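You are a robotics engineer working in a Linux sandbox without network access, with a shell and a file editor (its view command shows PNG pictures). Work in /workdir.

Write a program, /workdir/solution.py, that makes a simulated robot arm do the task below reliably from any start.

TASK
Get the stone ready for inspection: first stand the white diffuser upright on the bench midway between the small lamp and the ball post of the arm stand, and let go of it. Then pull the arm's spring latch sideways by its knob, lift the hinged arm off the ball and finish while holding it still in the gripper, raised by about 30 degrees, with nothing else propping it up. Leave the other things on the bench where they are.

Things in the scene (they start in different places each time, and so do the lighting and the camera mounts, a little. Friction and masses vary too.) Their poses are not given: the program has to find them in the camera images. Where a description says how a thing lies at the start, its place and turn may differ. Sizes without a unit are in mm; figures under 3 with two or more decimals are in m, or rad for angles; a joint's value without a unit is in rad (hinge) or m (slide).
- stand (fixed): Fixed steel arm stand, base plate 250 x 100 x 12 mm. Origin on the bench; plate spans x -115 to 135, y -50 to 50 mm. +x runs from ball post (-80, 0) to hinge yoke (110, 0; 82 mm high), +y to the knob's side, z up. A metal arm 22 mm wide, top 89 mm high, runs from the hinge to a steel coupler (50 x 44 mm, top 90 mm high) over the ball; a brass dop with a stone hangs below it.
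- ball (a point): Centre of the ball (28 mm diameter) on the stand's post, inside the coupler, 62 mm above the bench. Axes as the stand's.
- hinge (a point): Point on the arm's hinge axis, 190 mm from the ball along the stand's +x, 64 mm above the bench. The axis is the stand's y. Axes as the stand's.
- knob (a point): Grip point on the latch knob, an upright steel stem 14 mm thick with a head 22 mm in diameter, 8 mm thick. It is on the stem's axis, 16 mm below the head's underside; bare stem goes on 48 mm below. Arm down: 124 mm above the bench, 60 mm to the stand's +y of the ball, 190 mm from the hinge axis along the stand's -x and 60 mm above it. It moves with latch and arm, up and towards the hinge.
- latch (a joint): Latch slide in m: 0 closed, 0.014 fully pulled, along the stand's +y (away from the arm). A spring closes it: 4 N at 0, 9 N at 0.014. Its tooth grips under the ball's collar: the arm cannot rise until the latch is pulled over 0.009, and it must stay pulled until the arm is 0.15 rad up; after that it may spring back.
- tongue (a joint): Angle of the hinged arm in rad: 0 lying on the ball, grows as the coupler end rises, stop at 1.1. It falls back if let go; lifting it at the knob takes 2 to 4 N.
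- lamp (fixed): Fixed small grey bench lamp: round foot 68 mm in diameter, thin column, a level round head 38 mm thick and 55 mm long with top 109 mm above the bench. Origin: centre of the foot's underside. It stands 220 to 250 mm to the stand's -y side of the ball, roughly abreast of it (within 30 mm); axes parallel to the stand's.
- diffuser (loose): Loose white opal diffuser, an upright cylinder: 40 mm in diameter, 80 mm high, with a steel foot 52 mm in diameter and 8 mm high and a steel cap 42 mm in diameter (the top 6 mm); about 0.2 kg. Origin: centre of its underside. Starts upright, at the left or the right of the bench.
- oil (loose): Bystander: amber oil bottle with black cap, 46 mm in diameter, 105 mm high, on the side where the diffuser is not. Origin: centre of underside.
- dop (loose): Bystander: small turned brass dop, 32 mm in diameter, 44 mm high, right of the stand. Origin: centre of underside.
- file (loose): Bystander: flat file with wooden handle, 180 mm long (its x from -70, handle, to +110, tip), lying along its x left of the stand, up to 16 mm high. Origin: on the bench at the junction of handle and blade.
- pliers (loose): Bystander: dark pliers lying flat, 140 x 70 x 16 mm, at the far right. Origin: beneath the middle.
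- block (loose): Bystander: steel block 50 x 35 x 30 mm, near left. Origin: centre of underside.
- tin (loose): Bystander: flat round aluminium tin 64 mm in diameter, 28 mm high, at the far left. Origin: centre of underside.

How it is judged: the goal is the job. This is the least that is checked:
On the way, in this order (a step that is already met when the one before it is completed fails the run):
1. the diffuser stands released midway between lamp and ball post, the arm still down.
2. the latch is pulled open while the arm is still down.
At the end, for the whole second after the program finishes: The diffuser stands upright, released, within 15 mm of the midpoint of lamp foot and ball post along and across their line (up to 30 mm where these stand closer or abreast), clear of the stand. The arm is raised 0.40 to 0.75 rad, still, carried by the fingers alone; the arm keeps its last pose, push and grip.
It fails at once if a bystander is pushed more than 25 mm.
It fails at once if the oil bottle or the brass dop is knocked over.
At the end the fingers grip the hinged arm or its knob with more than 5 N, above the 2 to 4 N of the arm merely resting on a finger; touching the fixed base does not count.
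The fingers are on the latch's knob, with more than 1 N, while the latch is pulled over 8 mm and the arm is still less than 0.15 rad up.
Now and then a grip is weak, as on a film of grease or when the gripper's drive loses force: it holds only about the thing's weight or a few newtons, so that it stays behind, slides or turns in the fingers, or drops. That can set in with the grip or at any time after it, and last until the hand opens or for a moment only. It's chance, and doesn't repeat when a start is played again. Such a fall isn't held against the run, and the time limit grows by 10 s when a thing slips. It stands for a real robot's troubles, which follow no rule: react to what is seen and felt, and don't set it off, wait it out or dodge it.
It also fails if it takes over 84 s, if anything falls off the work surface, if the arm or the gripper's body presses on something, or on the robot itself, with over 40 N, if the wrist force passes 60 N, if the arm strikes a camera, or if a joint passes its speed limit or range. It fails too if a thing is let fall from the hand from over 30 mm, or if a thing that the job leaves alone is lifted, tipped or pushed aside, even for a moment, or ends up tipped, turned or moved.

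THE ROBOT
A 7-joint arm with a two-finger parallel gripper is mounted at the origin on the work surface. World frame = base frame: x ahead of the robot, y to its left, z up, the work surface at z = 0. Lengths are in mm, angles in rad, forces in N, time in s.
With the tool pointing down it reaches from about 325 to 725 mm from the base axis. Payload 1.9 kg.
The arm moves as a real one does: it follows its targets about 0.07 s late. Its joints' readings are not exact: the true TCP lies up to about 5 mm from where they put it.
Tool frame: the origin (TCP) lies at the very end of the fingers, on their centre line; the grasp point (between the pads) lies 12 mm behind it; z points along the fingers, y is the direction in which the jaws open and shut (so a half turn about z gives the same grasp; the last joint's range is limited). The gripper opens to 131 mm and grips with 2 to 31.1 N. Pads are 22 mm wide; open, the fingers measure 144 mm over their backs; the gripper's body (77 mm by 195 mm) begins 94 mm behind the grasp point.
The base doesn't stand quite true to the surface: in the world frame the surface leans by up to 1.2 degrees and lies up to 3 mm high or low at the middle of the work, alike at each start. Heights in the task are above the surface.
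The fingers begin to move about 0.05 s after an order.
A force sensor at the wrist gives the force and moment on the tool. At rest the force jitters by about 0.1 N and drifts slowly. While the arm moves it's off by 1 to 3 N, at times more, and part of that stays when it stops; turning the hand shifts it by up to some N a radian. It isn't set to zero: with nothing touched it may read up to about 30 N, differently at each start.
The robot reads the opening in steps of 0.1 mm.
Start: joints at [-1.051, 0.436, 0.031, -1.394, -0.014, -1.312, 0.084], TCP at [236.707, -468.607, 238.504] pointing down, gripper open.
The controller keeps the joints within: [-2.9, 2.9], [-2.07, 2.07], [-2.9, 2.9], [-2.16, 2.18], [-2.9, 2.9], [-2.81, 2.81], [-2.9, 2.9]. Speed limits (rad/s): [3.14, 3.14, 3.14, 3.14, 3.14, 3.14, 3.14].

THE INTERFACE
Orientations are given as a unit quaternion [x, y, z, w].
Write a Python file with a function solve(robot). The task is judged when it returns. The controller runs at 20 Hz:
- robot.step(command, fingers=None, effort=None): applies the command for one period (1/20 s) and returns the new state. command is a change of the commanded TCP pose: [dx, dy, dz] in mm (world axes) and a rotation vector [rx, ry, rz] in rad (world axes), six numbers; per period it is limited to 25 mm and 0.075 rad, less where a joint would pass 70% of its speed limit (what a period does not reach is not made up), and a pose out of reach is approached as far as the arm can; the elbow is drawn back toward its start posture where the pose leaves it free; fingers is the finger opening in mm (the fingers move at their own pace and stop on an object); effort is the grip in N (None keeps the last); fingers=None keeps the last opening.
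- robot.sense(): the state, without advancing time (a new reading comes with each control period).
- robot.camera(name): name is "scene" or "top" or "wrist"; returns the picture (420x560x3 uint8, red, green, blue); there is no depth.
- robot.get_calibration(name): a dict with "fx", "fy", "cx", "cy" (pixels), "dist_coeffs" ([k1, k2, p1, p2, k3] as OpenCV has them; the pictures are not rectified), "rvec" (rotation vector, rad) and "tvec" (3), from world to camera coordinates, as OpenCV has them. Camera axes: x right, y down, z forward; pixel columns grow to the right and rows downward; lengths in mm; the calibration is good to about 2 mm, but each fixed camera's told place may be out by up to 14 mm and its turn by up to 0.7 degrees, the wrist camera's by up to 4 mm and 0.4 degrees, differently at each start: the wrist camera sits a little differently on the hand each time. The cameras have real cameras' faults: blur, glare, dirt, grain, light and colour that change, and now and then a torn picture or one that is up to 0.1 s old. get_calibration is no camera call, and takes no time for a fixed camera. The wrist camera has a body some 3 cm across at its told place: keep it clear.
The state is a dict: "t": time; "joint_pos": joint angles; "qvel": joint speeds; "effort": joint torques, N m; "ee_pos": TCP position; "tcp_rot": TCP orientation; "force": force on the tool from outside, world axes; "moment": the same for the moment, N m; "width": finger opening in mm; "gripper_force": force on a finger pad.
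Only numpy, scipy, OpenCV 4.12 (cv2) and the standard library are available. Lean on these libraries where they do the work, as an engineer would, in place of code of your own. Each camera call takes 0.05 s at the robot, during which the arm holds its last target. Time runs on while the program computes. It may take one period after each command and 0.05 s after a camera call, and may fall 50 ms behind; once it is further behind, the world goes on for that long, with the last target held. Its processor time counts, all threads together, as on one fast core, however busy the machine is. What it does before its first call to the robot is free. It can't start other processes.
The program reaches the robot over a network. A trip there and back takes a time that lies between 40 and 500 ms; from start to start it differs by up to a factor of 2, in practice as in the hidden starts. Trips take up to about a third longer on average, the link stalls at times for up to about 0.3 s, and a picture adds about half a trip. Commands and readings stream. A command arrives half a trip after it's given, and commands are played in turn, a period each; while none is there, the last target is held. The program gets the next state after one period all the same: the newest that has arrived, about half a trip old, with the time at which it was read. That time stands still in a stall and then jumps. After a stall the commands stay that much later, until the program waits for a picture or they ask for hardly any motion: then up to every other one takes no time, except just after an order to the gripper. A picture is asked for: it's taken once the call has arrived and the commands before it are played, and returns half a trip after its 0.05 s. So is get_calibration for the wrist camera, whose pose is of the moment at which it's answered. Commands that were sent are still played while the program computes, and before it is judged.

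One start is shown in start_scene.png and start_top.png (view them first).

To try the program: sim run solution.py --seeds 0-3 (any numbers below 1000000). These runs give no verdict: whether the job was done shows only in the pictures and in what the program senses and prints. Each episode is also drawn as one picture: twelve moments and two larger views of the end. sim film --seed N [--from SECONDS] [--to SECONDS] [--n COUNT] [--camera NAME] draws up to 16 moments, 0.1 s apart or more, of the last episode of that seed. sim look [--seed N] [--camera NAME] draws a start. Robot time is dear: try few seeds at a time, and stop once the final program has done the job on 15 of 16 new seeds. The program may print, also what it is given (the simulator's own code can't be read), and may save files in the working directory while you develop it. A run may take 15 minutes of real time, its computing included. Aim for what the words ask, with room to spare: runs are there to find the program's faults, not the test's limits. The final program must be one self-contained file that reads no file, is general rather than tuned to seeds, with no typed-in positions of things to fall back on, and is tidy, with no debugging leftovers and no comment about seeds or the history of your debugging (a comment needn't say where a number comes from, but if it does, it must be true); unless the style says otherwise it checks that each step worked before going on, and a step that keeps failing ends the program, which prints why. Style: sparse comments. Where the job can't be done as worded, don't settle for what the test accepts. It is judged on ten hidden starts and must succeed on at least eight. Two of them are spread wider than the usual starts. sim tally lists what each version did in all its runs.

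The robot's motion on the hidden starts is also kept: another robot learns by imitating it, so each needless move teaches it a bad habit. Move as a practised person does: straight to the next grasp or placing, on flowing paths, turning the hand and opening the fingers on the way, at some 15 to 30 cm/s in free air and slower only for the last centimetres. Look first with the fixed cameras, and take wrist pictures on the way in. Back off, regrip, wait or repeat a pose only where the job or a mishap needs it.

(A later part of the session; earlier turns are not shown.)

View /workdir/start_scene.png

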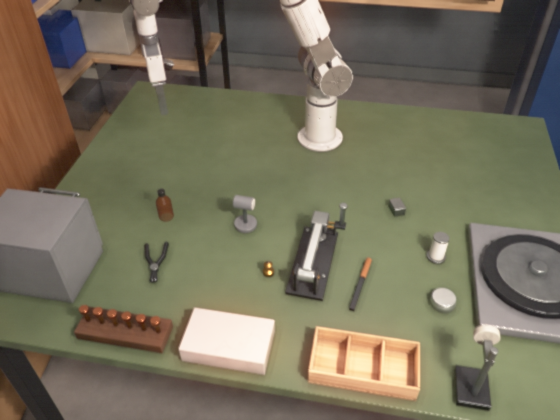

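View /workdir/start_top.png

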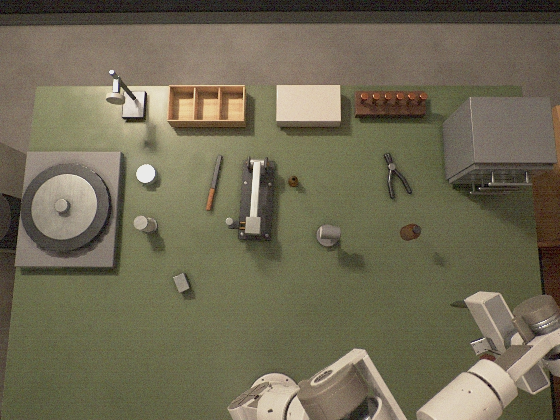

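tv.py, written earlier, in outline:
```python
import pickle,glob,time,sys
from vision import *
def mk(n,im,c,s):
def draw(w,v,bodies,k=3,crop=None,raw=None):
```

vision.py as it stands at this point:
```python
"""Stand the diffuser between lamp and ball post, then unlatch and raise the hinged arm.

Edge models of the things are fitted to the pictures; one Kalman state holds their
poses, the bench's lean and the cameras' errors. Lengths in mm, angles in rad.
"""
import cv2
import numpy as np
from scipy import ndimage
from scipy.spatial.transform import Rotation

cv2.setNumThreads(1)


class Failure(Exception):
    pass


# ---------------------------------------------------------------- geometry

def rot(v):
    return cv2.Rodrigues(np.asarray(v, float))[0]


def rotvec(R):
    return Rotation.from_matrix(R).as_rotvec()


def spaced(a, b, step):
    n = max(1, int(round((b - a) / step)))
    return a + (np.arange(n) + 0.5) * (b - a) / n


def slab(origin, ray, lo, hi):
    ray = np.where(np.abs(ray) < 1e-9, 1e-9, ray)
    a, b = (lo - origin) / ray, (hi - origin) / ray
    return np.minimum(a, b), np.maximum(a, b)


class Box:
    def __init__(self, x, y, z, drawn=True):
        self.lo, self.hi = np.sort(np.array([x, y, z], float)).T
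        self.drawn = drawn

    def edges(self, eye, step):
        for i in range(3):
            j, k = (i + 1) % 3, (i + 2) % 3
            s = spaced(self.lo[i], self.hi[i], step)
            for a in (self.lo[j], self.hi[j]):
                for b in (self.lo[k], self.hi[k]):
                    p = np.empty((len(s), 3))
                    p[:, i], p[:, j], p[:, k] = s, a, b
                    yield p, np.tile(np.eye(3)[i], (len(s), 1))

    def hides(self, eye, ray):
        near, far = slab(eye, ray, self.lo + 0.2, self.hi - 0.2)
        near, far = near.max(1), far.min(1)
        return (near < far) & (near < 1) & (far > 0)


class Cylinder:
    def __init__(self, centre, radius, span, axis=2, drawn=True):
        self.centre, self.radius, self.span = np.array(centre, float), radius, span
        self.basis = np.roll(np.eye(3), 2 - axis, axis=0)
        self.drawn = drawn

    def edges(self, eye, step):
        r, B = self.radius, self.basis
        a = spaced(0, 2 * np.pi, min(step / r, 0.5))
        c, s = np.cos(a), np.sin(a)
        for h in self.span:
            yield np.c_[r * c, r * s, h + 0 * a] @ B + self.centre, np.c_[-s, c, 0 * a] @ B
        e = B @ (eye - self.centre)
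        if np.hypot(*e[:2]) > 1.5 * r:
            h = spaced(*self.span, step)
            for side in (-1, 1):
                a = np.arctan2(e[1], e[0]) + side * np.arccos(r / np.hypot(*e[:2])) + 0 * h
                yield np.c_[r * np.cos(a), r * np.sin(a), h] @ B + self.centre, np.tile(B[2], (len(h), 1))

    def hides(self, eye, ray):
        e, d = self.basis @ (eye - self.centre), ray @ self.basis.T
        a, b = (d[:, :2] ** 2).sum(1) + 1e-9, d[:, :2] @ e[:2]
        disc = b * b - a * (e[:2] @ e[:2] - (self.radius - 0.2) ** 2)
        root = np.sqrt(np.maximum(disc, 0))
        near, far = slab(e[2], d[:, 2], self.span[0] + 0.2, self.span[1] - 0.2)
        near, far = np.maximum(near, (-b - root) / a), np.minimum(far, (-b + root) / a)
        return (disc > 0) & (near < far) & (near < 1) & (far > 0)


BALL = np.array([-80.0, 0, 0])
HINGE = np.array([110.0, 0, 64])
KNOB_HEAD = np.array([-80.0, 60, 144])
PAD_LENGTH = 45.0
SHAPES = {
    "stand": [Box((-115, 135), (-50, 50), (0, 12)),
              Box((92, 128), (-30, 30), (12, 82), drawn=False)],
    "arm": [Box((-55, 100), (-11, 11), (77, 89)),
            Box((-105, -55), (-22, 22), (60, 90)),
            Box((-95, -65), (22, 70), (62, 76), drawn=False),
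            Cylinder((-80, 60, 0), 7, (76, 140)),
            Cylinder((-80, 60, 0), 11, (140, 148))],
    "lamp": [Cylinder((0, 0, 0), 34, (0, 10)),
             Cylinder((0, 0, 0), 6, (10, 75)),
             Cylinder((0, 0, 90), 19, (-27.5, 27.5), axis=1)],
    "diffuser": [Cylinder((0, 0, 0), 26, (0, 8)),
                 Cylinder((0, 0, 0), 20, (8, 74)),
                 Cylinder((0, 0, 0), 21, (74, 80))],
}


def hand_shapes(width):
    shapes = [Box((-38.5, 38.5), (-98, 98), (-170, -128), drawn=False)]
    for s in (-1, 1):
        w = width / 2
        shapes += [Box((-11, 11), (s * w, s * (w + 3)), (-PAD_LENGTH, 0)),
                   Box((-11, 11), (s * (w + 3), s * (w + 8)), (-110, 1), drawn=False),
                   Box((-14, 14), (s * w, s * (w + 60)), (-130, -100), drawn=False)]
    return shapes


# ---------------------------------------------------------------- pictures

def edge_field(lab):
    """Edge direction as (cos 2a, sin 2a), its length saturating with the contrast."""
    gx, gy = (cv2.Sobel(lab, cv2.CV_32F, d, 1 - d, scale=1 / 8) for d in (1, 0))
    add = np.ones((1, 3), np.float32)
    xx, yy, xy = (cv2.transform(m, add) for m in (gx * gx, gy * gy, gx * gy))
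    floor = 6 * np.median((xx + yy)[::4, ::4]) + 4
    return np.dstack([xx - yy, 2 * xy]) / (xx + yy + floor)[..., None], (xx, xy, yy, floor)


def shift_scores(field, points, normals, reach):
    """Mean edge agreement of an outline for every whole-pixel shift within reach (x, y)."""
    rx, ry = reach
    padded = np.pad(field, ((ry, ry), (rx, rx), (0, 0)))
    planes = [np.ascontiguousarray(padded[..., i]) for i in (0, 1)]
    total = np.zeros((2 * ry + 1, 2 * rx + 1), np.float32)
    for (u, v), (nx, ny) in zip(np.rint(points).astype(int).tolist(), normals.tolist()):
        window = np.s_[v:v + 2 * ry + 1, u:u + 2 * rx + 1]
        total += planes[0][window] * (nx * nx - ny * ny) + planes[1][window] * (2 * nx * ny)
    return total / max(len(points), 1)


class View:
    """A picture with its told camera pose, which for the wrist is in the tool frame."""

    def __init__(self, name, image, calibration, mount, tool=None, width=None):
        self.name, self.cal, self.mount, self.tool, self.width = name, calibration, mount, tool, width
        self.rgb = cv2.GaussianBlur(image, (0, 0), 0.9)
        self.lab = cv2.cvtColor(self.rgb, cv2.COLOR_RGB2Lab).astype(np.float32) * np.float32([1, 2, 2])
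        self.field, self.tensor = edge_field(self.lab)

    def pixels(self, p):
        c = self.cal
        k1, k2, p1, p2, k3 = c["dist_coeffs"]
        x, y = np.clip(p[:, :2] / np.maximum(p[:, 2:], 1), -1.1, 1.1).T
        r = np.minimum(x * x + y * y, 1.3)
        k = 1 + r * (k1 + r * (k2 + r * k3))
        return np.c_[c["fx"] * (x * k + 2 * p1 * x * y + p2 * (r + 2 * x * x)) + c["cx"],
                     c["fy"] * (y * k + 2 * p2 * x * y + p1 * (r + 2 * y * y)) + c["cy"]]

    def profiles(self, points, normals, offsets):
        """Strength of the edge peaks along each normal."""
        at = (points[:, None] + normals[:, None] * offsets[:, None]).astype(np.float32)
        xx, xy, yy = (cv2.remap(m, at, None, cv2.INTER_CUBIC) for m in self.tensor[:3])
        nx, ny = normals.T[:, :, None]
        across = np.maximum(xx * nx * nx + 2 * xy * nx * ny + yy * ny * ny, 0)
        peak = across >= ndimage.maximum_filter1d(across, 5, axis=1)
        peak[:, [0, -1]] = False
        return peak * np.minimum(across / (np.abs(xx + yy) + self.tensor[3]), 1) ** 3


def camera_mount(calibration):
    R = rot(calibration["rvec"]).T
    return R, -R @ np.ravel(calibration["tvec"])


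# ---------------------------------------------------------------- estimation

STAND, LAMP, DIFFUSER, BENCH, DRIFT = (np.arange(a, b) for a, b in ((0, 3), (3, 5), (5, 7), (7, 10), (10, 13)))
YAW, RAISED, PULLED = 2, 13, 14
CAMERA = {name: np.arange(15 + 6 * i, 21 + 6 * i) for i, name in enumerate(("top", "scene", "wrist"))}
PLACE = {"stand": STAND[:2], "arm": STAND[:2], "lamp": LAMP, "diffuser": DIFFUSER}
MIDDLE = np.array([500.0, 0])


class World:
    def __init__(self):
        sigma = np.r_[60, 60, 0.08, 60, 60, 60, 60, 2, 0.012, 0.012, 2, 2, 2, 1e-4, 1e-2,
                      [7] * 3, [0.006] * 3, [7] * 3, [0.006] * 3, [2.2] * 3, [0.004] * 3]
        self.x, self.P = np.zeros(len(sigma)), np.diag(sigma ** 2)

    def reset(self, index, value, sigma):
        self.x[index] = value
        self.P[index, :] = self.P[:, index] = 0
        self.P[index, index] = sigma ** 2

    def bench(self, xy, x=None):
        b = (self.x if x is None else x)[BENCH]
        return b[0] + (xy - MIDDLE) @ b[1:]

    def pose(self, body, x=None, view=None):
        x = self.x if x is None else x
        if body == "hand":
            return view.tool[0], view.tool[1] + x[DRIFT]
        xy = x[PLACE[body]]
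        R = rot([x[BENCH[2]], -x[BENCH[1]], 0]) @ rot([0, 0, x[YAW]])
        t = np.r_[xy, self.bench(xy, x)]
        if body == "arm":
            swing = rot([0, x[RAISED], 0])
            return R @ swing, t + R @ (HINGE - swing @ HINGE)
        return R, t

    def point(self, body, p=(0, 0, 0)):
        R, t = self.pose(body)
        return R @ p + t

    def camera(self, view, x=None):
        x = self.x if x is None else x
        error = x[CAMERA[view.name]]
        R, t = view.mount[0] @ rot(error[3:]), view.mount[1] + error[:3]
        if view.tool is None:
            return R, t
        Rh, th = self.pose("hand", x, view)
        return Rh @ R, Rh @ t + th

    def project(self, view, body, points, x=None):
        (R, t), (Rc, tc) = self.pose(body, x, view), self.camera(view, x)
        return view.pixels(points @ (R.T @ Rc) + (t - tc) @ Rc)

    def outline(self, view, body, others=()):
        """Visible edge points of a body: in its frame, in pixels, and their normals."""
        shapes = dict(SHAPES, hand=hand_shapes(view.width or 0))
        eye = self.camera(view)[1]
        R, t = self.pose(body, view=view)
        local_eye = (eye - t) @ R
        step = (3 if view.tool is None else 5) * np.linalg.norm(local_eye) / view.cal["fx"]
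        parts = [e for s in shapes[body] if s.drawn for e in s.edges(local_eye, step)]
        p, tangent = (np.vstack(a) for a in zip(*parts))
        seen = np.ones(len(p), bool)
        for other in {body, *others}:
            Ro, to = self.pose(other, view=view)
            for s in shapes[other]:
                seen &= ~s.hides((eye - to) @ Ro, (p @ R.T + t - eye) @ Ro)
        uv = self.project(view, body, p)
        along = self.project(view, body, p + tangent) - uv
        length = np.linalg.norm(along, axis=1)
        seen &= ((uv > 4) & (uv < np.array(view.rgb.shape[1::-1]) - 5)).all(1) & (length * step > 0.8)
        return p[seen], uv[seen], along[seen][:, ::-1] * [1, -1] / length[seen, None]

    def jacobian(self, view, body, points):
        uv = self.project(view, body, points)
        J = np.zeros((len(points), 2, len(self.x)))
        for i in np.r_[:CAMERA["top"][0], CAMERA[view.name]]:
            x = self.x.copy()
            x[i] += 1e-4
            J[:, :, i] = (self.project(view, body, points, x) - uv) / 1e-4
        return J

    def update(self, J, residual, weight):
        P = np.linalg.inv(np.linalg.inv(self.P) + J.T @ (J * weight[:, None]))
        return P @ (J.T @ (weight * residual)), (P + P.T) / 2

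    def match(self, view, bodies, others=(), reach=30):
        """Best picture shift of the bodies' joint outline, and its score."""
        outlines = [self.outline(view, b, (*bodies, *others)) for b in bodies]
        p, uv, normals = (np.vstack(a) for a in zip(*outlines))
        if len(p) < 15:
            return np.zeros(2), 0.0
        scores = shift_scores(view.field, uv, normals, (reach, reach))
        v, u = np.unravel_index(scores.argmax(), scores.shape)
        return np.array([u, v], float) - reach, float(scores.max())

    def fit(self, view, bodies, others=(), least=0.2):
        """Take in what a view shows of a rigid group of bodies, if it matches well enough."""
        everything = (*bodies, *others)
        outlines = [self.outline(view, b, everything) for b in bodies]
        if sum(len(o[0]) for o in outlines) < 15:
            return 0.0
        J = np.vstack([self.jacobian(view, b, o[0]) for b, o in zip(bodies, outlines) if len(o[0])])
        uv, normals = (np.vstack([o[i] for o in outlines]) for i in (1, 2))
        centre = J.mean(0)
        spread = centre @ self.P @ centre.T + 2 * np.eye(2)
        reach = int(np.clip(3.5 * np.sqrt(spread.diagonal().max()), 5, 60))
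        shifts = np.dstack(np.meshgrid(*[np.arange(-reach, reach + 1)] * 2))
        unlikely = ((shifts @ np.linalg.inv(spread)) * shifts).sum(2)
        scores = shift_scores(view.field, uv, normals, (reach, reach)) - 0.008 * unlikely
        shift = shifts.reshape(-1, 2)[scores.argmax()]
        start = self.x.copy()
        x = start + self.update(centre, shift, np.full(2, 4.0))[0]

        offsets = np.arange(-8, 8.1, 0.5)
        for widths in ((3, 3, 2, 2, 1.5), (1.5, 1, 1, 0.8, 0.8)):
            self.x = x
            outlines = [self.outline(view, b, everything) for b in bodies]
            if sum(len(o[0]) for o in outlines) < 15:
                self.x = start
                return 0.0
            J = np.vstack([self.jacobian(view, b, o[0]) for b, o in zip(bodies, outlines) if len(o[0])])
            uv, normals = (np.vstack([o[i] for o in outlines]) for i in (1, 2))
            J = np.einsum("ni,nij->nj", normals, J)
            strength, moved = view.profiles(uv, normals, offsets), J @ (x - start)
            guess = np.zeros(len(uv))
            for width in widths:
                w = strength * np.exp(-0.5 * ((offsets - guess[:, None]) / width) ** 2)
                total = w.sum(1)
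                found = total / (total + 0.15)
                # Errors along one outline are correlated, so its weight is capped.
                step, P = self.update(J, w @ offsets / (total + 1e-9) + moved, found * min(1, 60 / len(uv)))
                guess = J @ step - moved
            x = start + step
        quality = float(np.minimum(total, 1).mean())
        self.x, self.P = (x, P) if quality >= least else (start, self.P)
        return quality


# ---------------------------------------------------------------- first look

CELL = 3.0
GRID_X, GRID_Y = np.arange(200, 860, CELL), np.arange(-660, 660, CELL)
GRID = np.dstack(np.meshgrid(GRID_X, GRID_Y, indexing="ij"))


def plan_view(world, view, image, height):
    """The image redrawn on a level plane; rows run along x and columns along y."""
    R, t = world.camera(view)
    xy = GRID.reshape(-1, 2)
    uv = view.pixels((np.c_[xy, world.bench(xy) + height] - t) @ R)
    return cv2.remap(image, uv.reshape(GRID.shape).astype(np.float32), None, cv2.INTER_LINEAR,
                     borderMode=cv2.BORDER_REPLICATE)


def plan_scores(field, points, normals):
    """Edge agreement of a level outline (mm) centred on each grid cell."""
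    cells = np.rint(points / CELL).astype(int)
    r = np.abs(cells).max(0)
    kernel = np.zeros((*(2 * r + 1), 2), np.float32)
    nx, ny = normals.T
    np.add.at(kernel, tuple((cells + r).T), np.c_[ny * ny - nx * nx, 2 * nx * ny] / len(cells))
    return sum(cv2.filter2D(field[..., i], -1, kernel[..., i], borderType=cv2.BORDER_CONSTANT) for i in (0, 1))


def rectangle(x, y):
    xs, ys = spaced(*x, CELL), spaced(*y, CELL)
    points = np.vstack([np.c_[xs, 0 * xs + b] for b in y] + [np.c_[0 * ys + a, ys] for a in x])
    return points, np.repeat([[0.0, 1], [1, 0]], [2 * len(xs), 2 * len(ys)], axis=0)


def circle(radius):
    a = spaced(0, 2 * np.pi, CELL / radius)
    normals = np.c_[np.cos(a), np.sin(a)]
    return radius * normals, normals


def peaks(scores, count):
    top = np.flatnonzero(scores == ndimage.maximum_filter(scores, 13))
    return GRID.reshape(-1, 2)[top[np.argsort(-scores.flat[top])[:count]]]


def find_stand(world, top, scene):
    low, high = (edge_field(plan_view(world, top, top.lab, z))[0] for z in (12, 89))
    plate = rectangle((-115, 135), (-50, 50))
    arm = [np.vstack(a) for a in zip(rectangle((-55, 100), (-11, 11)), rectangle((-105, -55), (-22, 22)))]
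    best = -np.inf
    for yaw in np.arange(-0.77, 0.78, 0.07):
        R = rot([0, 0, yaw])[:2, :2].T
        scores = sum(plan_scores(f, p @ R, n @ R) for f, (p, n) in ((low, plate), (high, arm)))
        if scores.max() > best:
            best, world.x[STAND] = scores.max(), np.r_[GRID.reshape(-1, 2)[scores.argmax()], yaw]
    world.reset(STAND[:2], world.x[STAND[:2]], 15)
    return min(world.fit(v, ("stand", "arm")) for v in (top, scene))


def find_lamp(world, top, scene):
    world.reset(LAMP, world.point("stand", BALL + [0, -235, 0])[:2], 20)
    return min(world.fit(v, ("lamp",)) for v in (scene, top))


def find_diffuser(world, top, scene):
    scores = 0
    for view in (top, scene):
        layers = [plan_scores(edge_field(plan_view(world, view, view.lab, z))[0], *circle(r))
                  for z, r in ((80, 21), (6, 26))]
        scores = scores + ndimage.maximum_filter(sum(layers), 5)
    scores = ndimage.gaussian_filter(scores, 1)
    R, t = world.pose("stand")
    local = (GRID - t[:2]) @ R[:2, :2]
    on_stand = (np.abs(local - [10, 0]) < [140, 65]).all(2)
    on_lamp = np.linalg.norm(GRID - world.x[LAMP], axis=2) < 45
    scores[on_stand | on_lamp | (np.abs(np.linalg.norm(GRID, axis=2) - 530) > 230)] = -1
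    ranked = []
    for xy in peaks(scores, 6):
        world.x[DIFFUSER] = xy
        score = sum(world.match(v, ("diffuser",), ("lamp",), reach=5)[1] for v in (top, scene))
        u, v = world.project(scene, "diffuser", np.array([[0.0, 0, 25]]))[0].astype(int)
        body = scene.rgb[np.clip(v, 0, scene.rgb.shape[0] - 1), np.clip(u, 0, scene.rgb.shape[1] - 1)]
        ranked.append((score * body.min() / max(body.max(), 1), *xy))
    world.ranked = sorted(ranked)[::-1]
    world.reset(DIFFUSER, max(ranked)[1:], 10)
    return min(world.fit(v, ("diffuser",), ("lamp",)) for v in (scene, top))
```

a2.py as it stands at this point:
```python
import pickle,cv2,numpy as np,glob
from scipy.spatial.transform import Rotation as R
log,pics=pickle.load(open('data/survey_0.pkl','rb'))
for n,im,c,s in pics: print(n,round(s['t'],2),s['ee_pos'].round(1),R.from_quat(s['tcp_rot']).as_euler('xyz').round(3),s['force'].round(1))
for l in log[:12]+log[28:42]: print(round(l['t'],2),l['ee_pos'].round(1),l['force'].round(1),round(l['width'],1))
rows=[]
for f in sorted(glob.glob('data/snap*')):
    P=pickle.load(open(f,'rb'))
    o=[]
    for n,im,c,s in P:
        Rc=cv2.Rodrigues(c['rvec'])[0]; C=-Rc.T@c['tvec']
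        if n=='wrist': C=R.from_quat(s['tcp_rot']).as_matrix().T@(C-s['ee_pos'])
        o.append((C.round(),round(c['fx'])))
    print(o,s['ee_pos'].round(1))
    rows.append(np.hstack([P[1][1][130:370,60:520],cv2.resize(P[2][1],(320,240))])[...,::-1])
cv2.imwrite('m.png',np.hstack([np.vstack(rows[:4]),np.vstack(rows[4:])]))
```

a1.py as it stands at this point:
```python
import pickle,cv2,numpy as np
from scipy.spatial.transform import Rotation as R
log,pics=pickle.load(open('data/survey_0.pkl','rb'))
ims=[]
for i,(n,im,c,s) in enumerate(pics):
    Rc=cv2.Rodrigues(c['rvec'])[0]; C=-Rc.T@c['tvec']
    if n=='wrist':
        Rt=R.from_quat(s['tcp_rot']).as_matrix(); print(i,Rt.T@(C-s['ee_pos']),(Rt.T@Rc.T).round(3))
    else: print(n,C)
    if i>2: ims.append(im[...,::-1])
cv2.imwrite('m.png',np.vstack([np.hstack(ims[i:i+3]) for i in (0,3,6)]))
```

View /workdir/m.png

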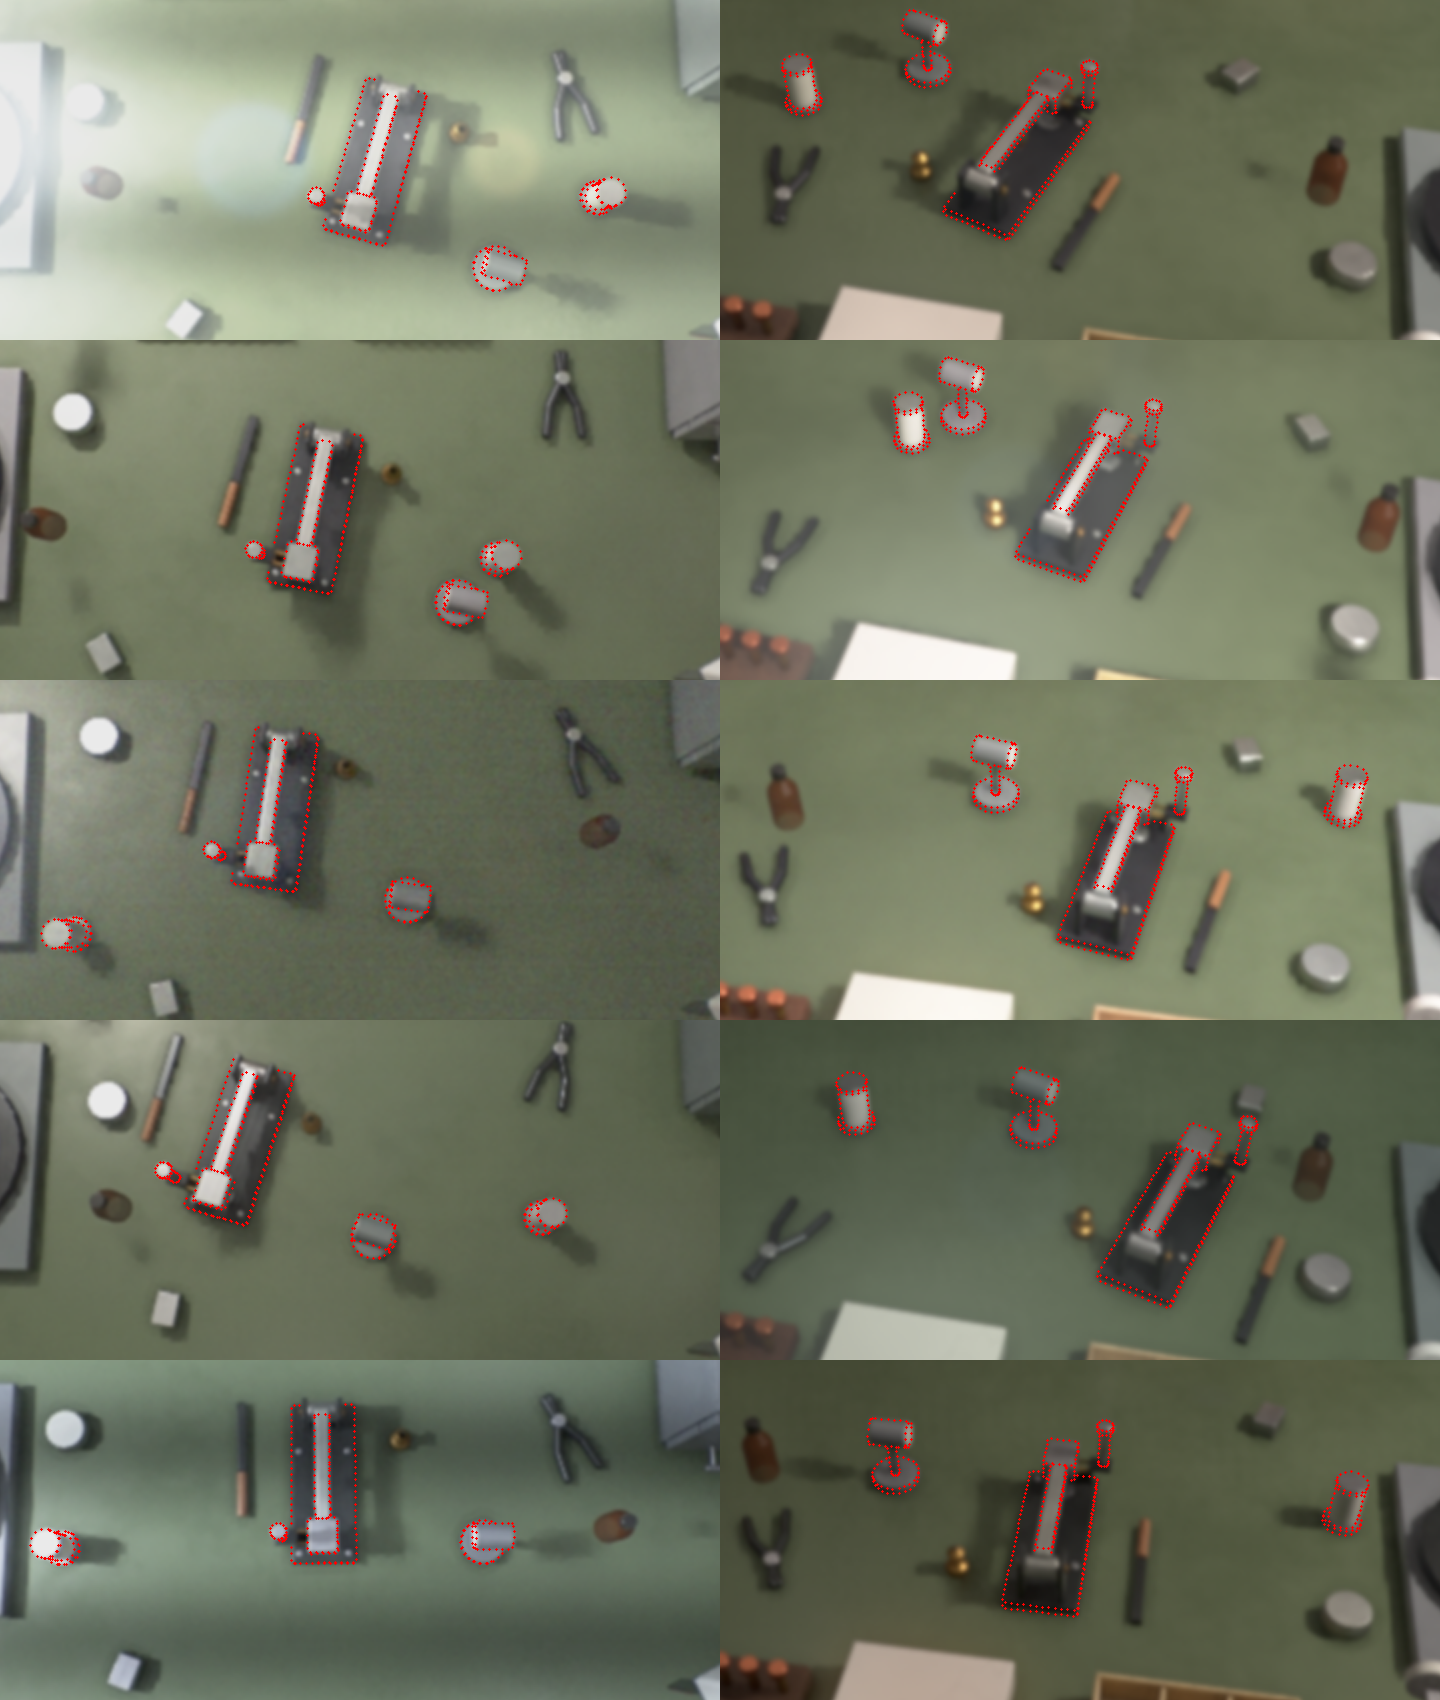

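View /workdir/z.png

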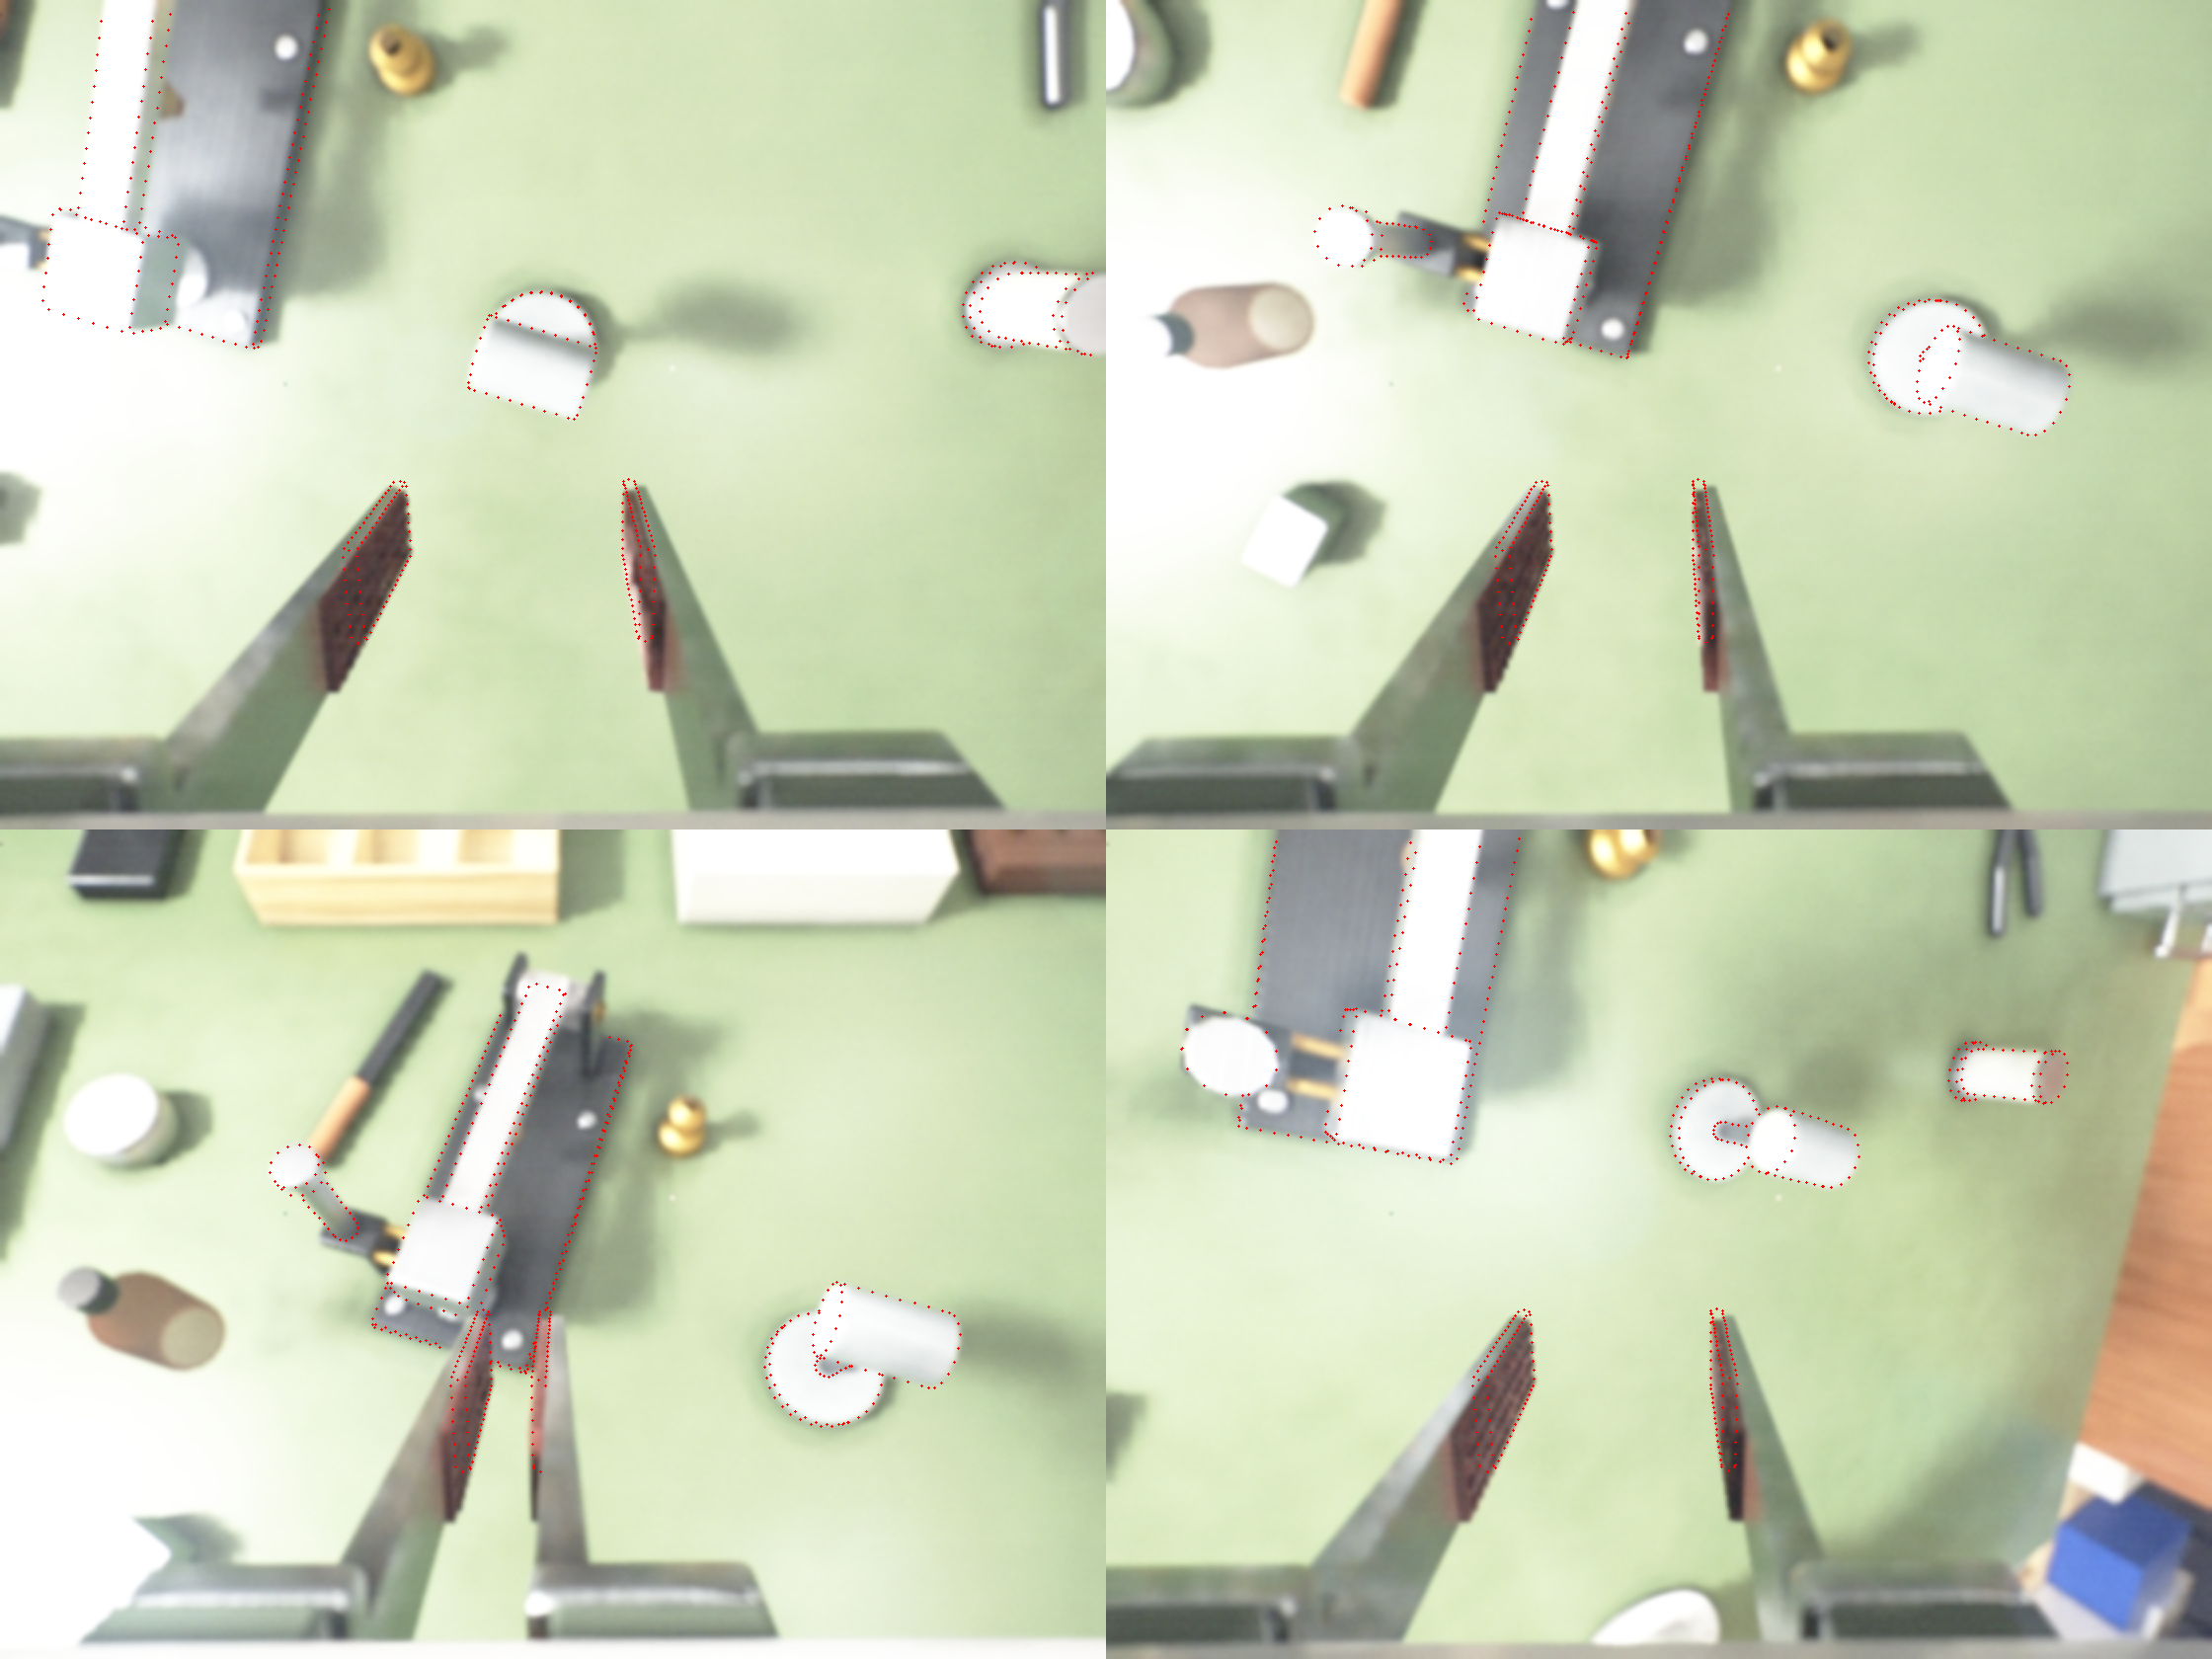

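```bash
cd /workdir; python3 - <<'E'
s=open('vision.py').read()
s=s.replace("from scipy import ndimage\n","from scipy import fft, ndimage\n")
a=s.index("def plan_scores");b=s.index("def rectangle")
s=s[:a]+'''def plan_spectrum(world, view, height):
    field = edge_field(plan_view(world, view, view.lab, height))[0]
    return fft.fft2(field[..., 0] + 1j * field[..., 1])


def outline_spectrum(points, normals):
    """Times a plan spectrum, this gives a level outline's edge agreement at every cell."""
    kernel = np.zeros(GRID.shape[:2], np.complex64)
    np.add.at(kernel, tuple(np.rint(points / CELL).astype(int).T), (normals @ [1j, 1]) ** 2 / len(points))
    return fft.fft2(kernel).conj()


'''+s[b:]
s=s.replace("GRID_X, GRID_Y = np.arange(200, 860, CELL), np.arange(-660, 660, CELL)","GRID_X, GRID_Y = np.arange(220, 868, CELL), np.arange(-648, 648, CELL)")
s=s.replace("low, high = (edge_field(plan_view(world, top, top.lab, z))[0] for z in (12, 89))","low, high = (plan_spectrum(world, top, z) for z in (12, 89))")
s=s.replace("scores = sum(plan_scores(f, p @ R, n @ R) for f, (p, n) in ((low, plate), (high, arm)))","scores = fft.ifft2(sum(f * outline_spectrum(p @ R, n @ R) for f, (p, n) in ((low, plate), (high, arm)))).real")
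s=s.replace('''        layers = [plan_scores(edge_field(plan_view(world, view, view.lab, z))[0], *circle(r))
                  for z, r in ((80, 21), (6, 26))]
        scores = scores + ndimage.maximum_filter(sum(layers), 5)''','''        rims = sum(plan_spectrum(world, view, z) * outline_spectrum(*circle(r)) for z, r in ((80, 21), (6, 26)))
        scores = scores + ndimage.maximum_filter(fft.ifft2(rims).real, 5)''')
s=s.replace("Box((-11, 11), (s * w, s * (w + 3)), (-PAD_LENGTH, 0))","Box((-PAD[0], PAD[0]), (s * (w+PAD[4]), s * (w + PAD[1])), (-PAD[2], -PAD[3]))").replace("PAD_LENGTH = 45.0","PAD=[10,2.5,62,0,0]").replace("(s * (w + 3), s * (w + 8))","(s * (w + PAD[1]), s * (w + 7))")
s=s.replace("(77, 89)","(77, 89)").replace("Cylinder((0, 0, 0), 34, (0, 10))","Cylinder((0, 0, 0), 34, (0, 10))")
s+='''

def clutter(world, views, height):
    """Cells at a height which no fixed camera sees the bench's colour through."""
    odd = True
    for view in views:
        rgb = np.log(cv2.blur(plan_view(world, view, view.rgb, height), (3, 3)) + np.float32(8))
        tint = rgb[..., ::2] - rgb[..., 1:2]
        bench = np.median(tint[:140:4, 60:-60:4], axis=(0, 1))
        odd = odd & (np.linalg.norm(tint - bench, axis=2) > 0.55 * np.linalg.norm(bench))
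    return ndimage.binary_opening(odd, np.ones((3, 3)))
'''
open('vision.py','w').write(s)
E
cat > pad.py <<'E'
from tv import *
import vision
np.set_printoptions(suppress=True,linewidth=200)
S=[pickle.load(open(f,'rb')) for f in sorted(glob.glob('data/snap*'))]
V=[[mk(*P[2])] for P in S]
log,P=pickle.load(open('data/survey_0.pkl','rb')); V.append([mk(*P[i]) for i in (3,4,5,10)])
def ev(p,show=False):
    vision.PAD[:]=p; Q=[];X=[]
    for vs in V:
        w=World()
        for v in vs: Q.append(w.fit(v,('hand',),least=0))
        X.append(w.x[CAMERA['wrist']])
    X=np.array(X)
    if show: print(np.round(Q,2)); print(X.round(3)); print(X.mean(0).round(3))
    return np.mean(Q)
p=np.array([10,2.5,62,0,0.]); best=ev(p)
for sc in (1,1,.5):
  for i,d in enumerate([.6,.5,2,1,.4]):
    for sg in (1,-1):
      while True:
        q=p.copy(); q[i]+=sg*d*sc; e=ev(q)
        if e>best: best,p=e,q
        else: break
  print(p,best)
ev(p,True)
rows=[]
for P in S+[P]:
    w,top,scene=first(P)
    im=plan_view(w,top,top.rgb,10)[...,::-1].copy(); im[clutter(w,(top,scene),10),2]=255; im[clutter(w,(top,scene),130),0]=255
    rows.append(cv2.resize(im[::-1,::-1],None,fx=1.4,fy=1.4))
cv2.imwrite('m.png',np.vstack([np.hstack(rows[i:i+3]) for i in (0,3,6)]))
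E
OMP_NUM_THREADS=1 python3 pad.py
```

View /workdir/m.png

```text
[10.   2.5 62.   3.   0. ] 0.4684998602493798
[10.   2.5 64.   3.   0. ] 0.4814692704440786
[ 9.7   2.75 64.    2.5   0.2 ] 0.51269900280707
[0.59 0.56 0.58 0.58 0.58 0.48 0.49 0.22 0.51 0.46 0.53 0.57]
[[ 2.707 -0.672 -1.461  0.    -0.003  0.001]
 [-1.571 -0.118  2.292  0.001  0.003  0.002]
 [-0.097 -1.975  1.908 -0.001 -0.001  0.001]
 [-0.942  2.955  2.343  0.001  0.004  0.002]
 [-0.621 -0.22   1.596  0.001  0.001  0.003]
 [ 1.065 -0.429 -1.448 -0.    -0.001  0.003]
 [-0.419 -2.263 -1.041 -0.001 -0.002  0.   ]
 [-2.061  1.367 -1.713 -0.001  0.001  0.   ]
 [ 1.958 -1.686  1.156  0.001  0.003  0.002]]
[ 0.002 -0.338  0.403  0.     0.001  0.002]
[0.4  0.47 0.31] [0.84 0.92 1.21] [ 524.64  -43.35   -0.28  365.73 -230.18  474.56 -393.     -0.78   -0.01   -0.01] [1.16 0.52 0.52]
[0.4  0.45 0.4 ] [0.8  0.88 1.15] [ 523.23   36.72   -0.2   387.7  -183.28  454.2  -245.96   -0.96   -0.01   -0.01] [1.32 0.57 0.56]
[0.34 0.32 0.32] [0.44 0.53 0.84] [581.06 109.2   -0.15 445.04 -95.36 399.46 418.94  -0.3   -0.    -0.01] [1.02 0.57 0.51]
[0.41 0.34 0.31] [0.42 0.51 0.83] [ 578.18  183.86   -0.28  440.22  -30.74  473.25 -290.73   -0.28   -0.01   -0.01] [1.24 0.74 0.71]
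[0.47 0.44 0.32] [0.48 0.57 0.87] [ 574.4     4.14    0.01  492.62 -245.33  482.65  406.83   -0.38   -0.01   -0.02] [0.96 0.62 0.59]
[0.48 0.5  0.45] [0.43 0.52 0.79] [ 565.42  -56.19    0.09  503.31 -283.39  467.17  281.25   -0.51   -0.01   -0.01] [1.11 0.69 0.64]
[0.49 0.53 0.32] [0.39 0.45 0.66] [ 617.28  -46.53   -0.1   540.54 -265.71  544.78 -378.53   -0.62   -0.     -0.02] [1.01 0.7  0.67]
[0.4  0.35 0.35] [0.29 0.36 0.6 ] [ 564.92   73.47   -0.27  396.72 -129.07  419.36  333.26   -0.36   -0.01   -0.01] [0.85 0.66 0.63]
[0.26 0.33 0.13] [0.31 0.37 0.59] [ 591.52  133.99   -0.3   468.57  -61.03  493.15 -353.05    0.08   -0.02   -0.01] [0.97 0.71 0.58]
```

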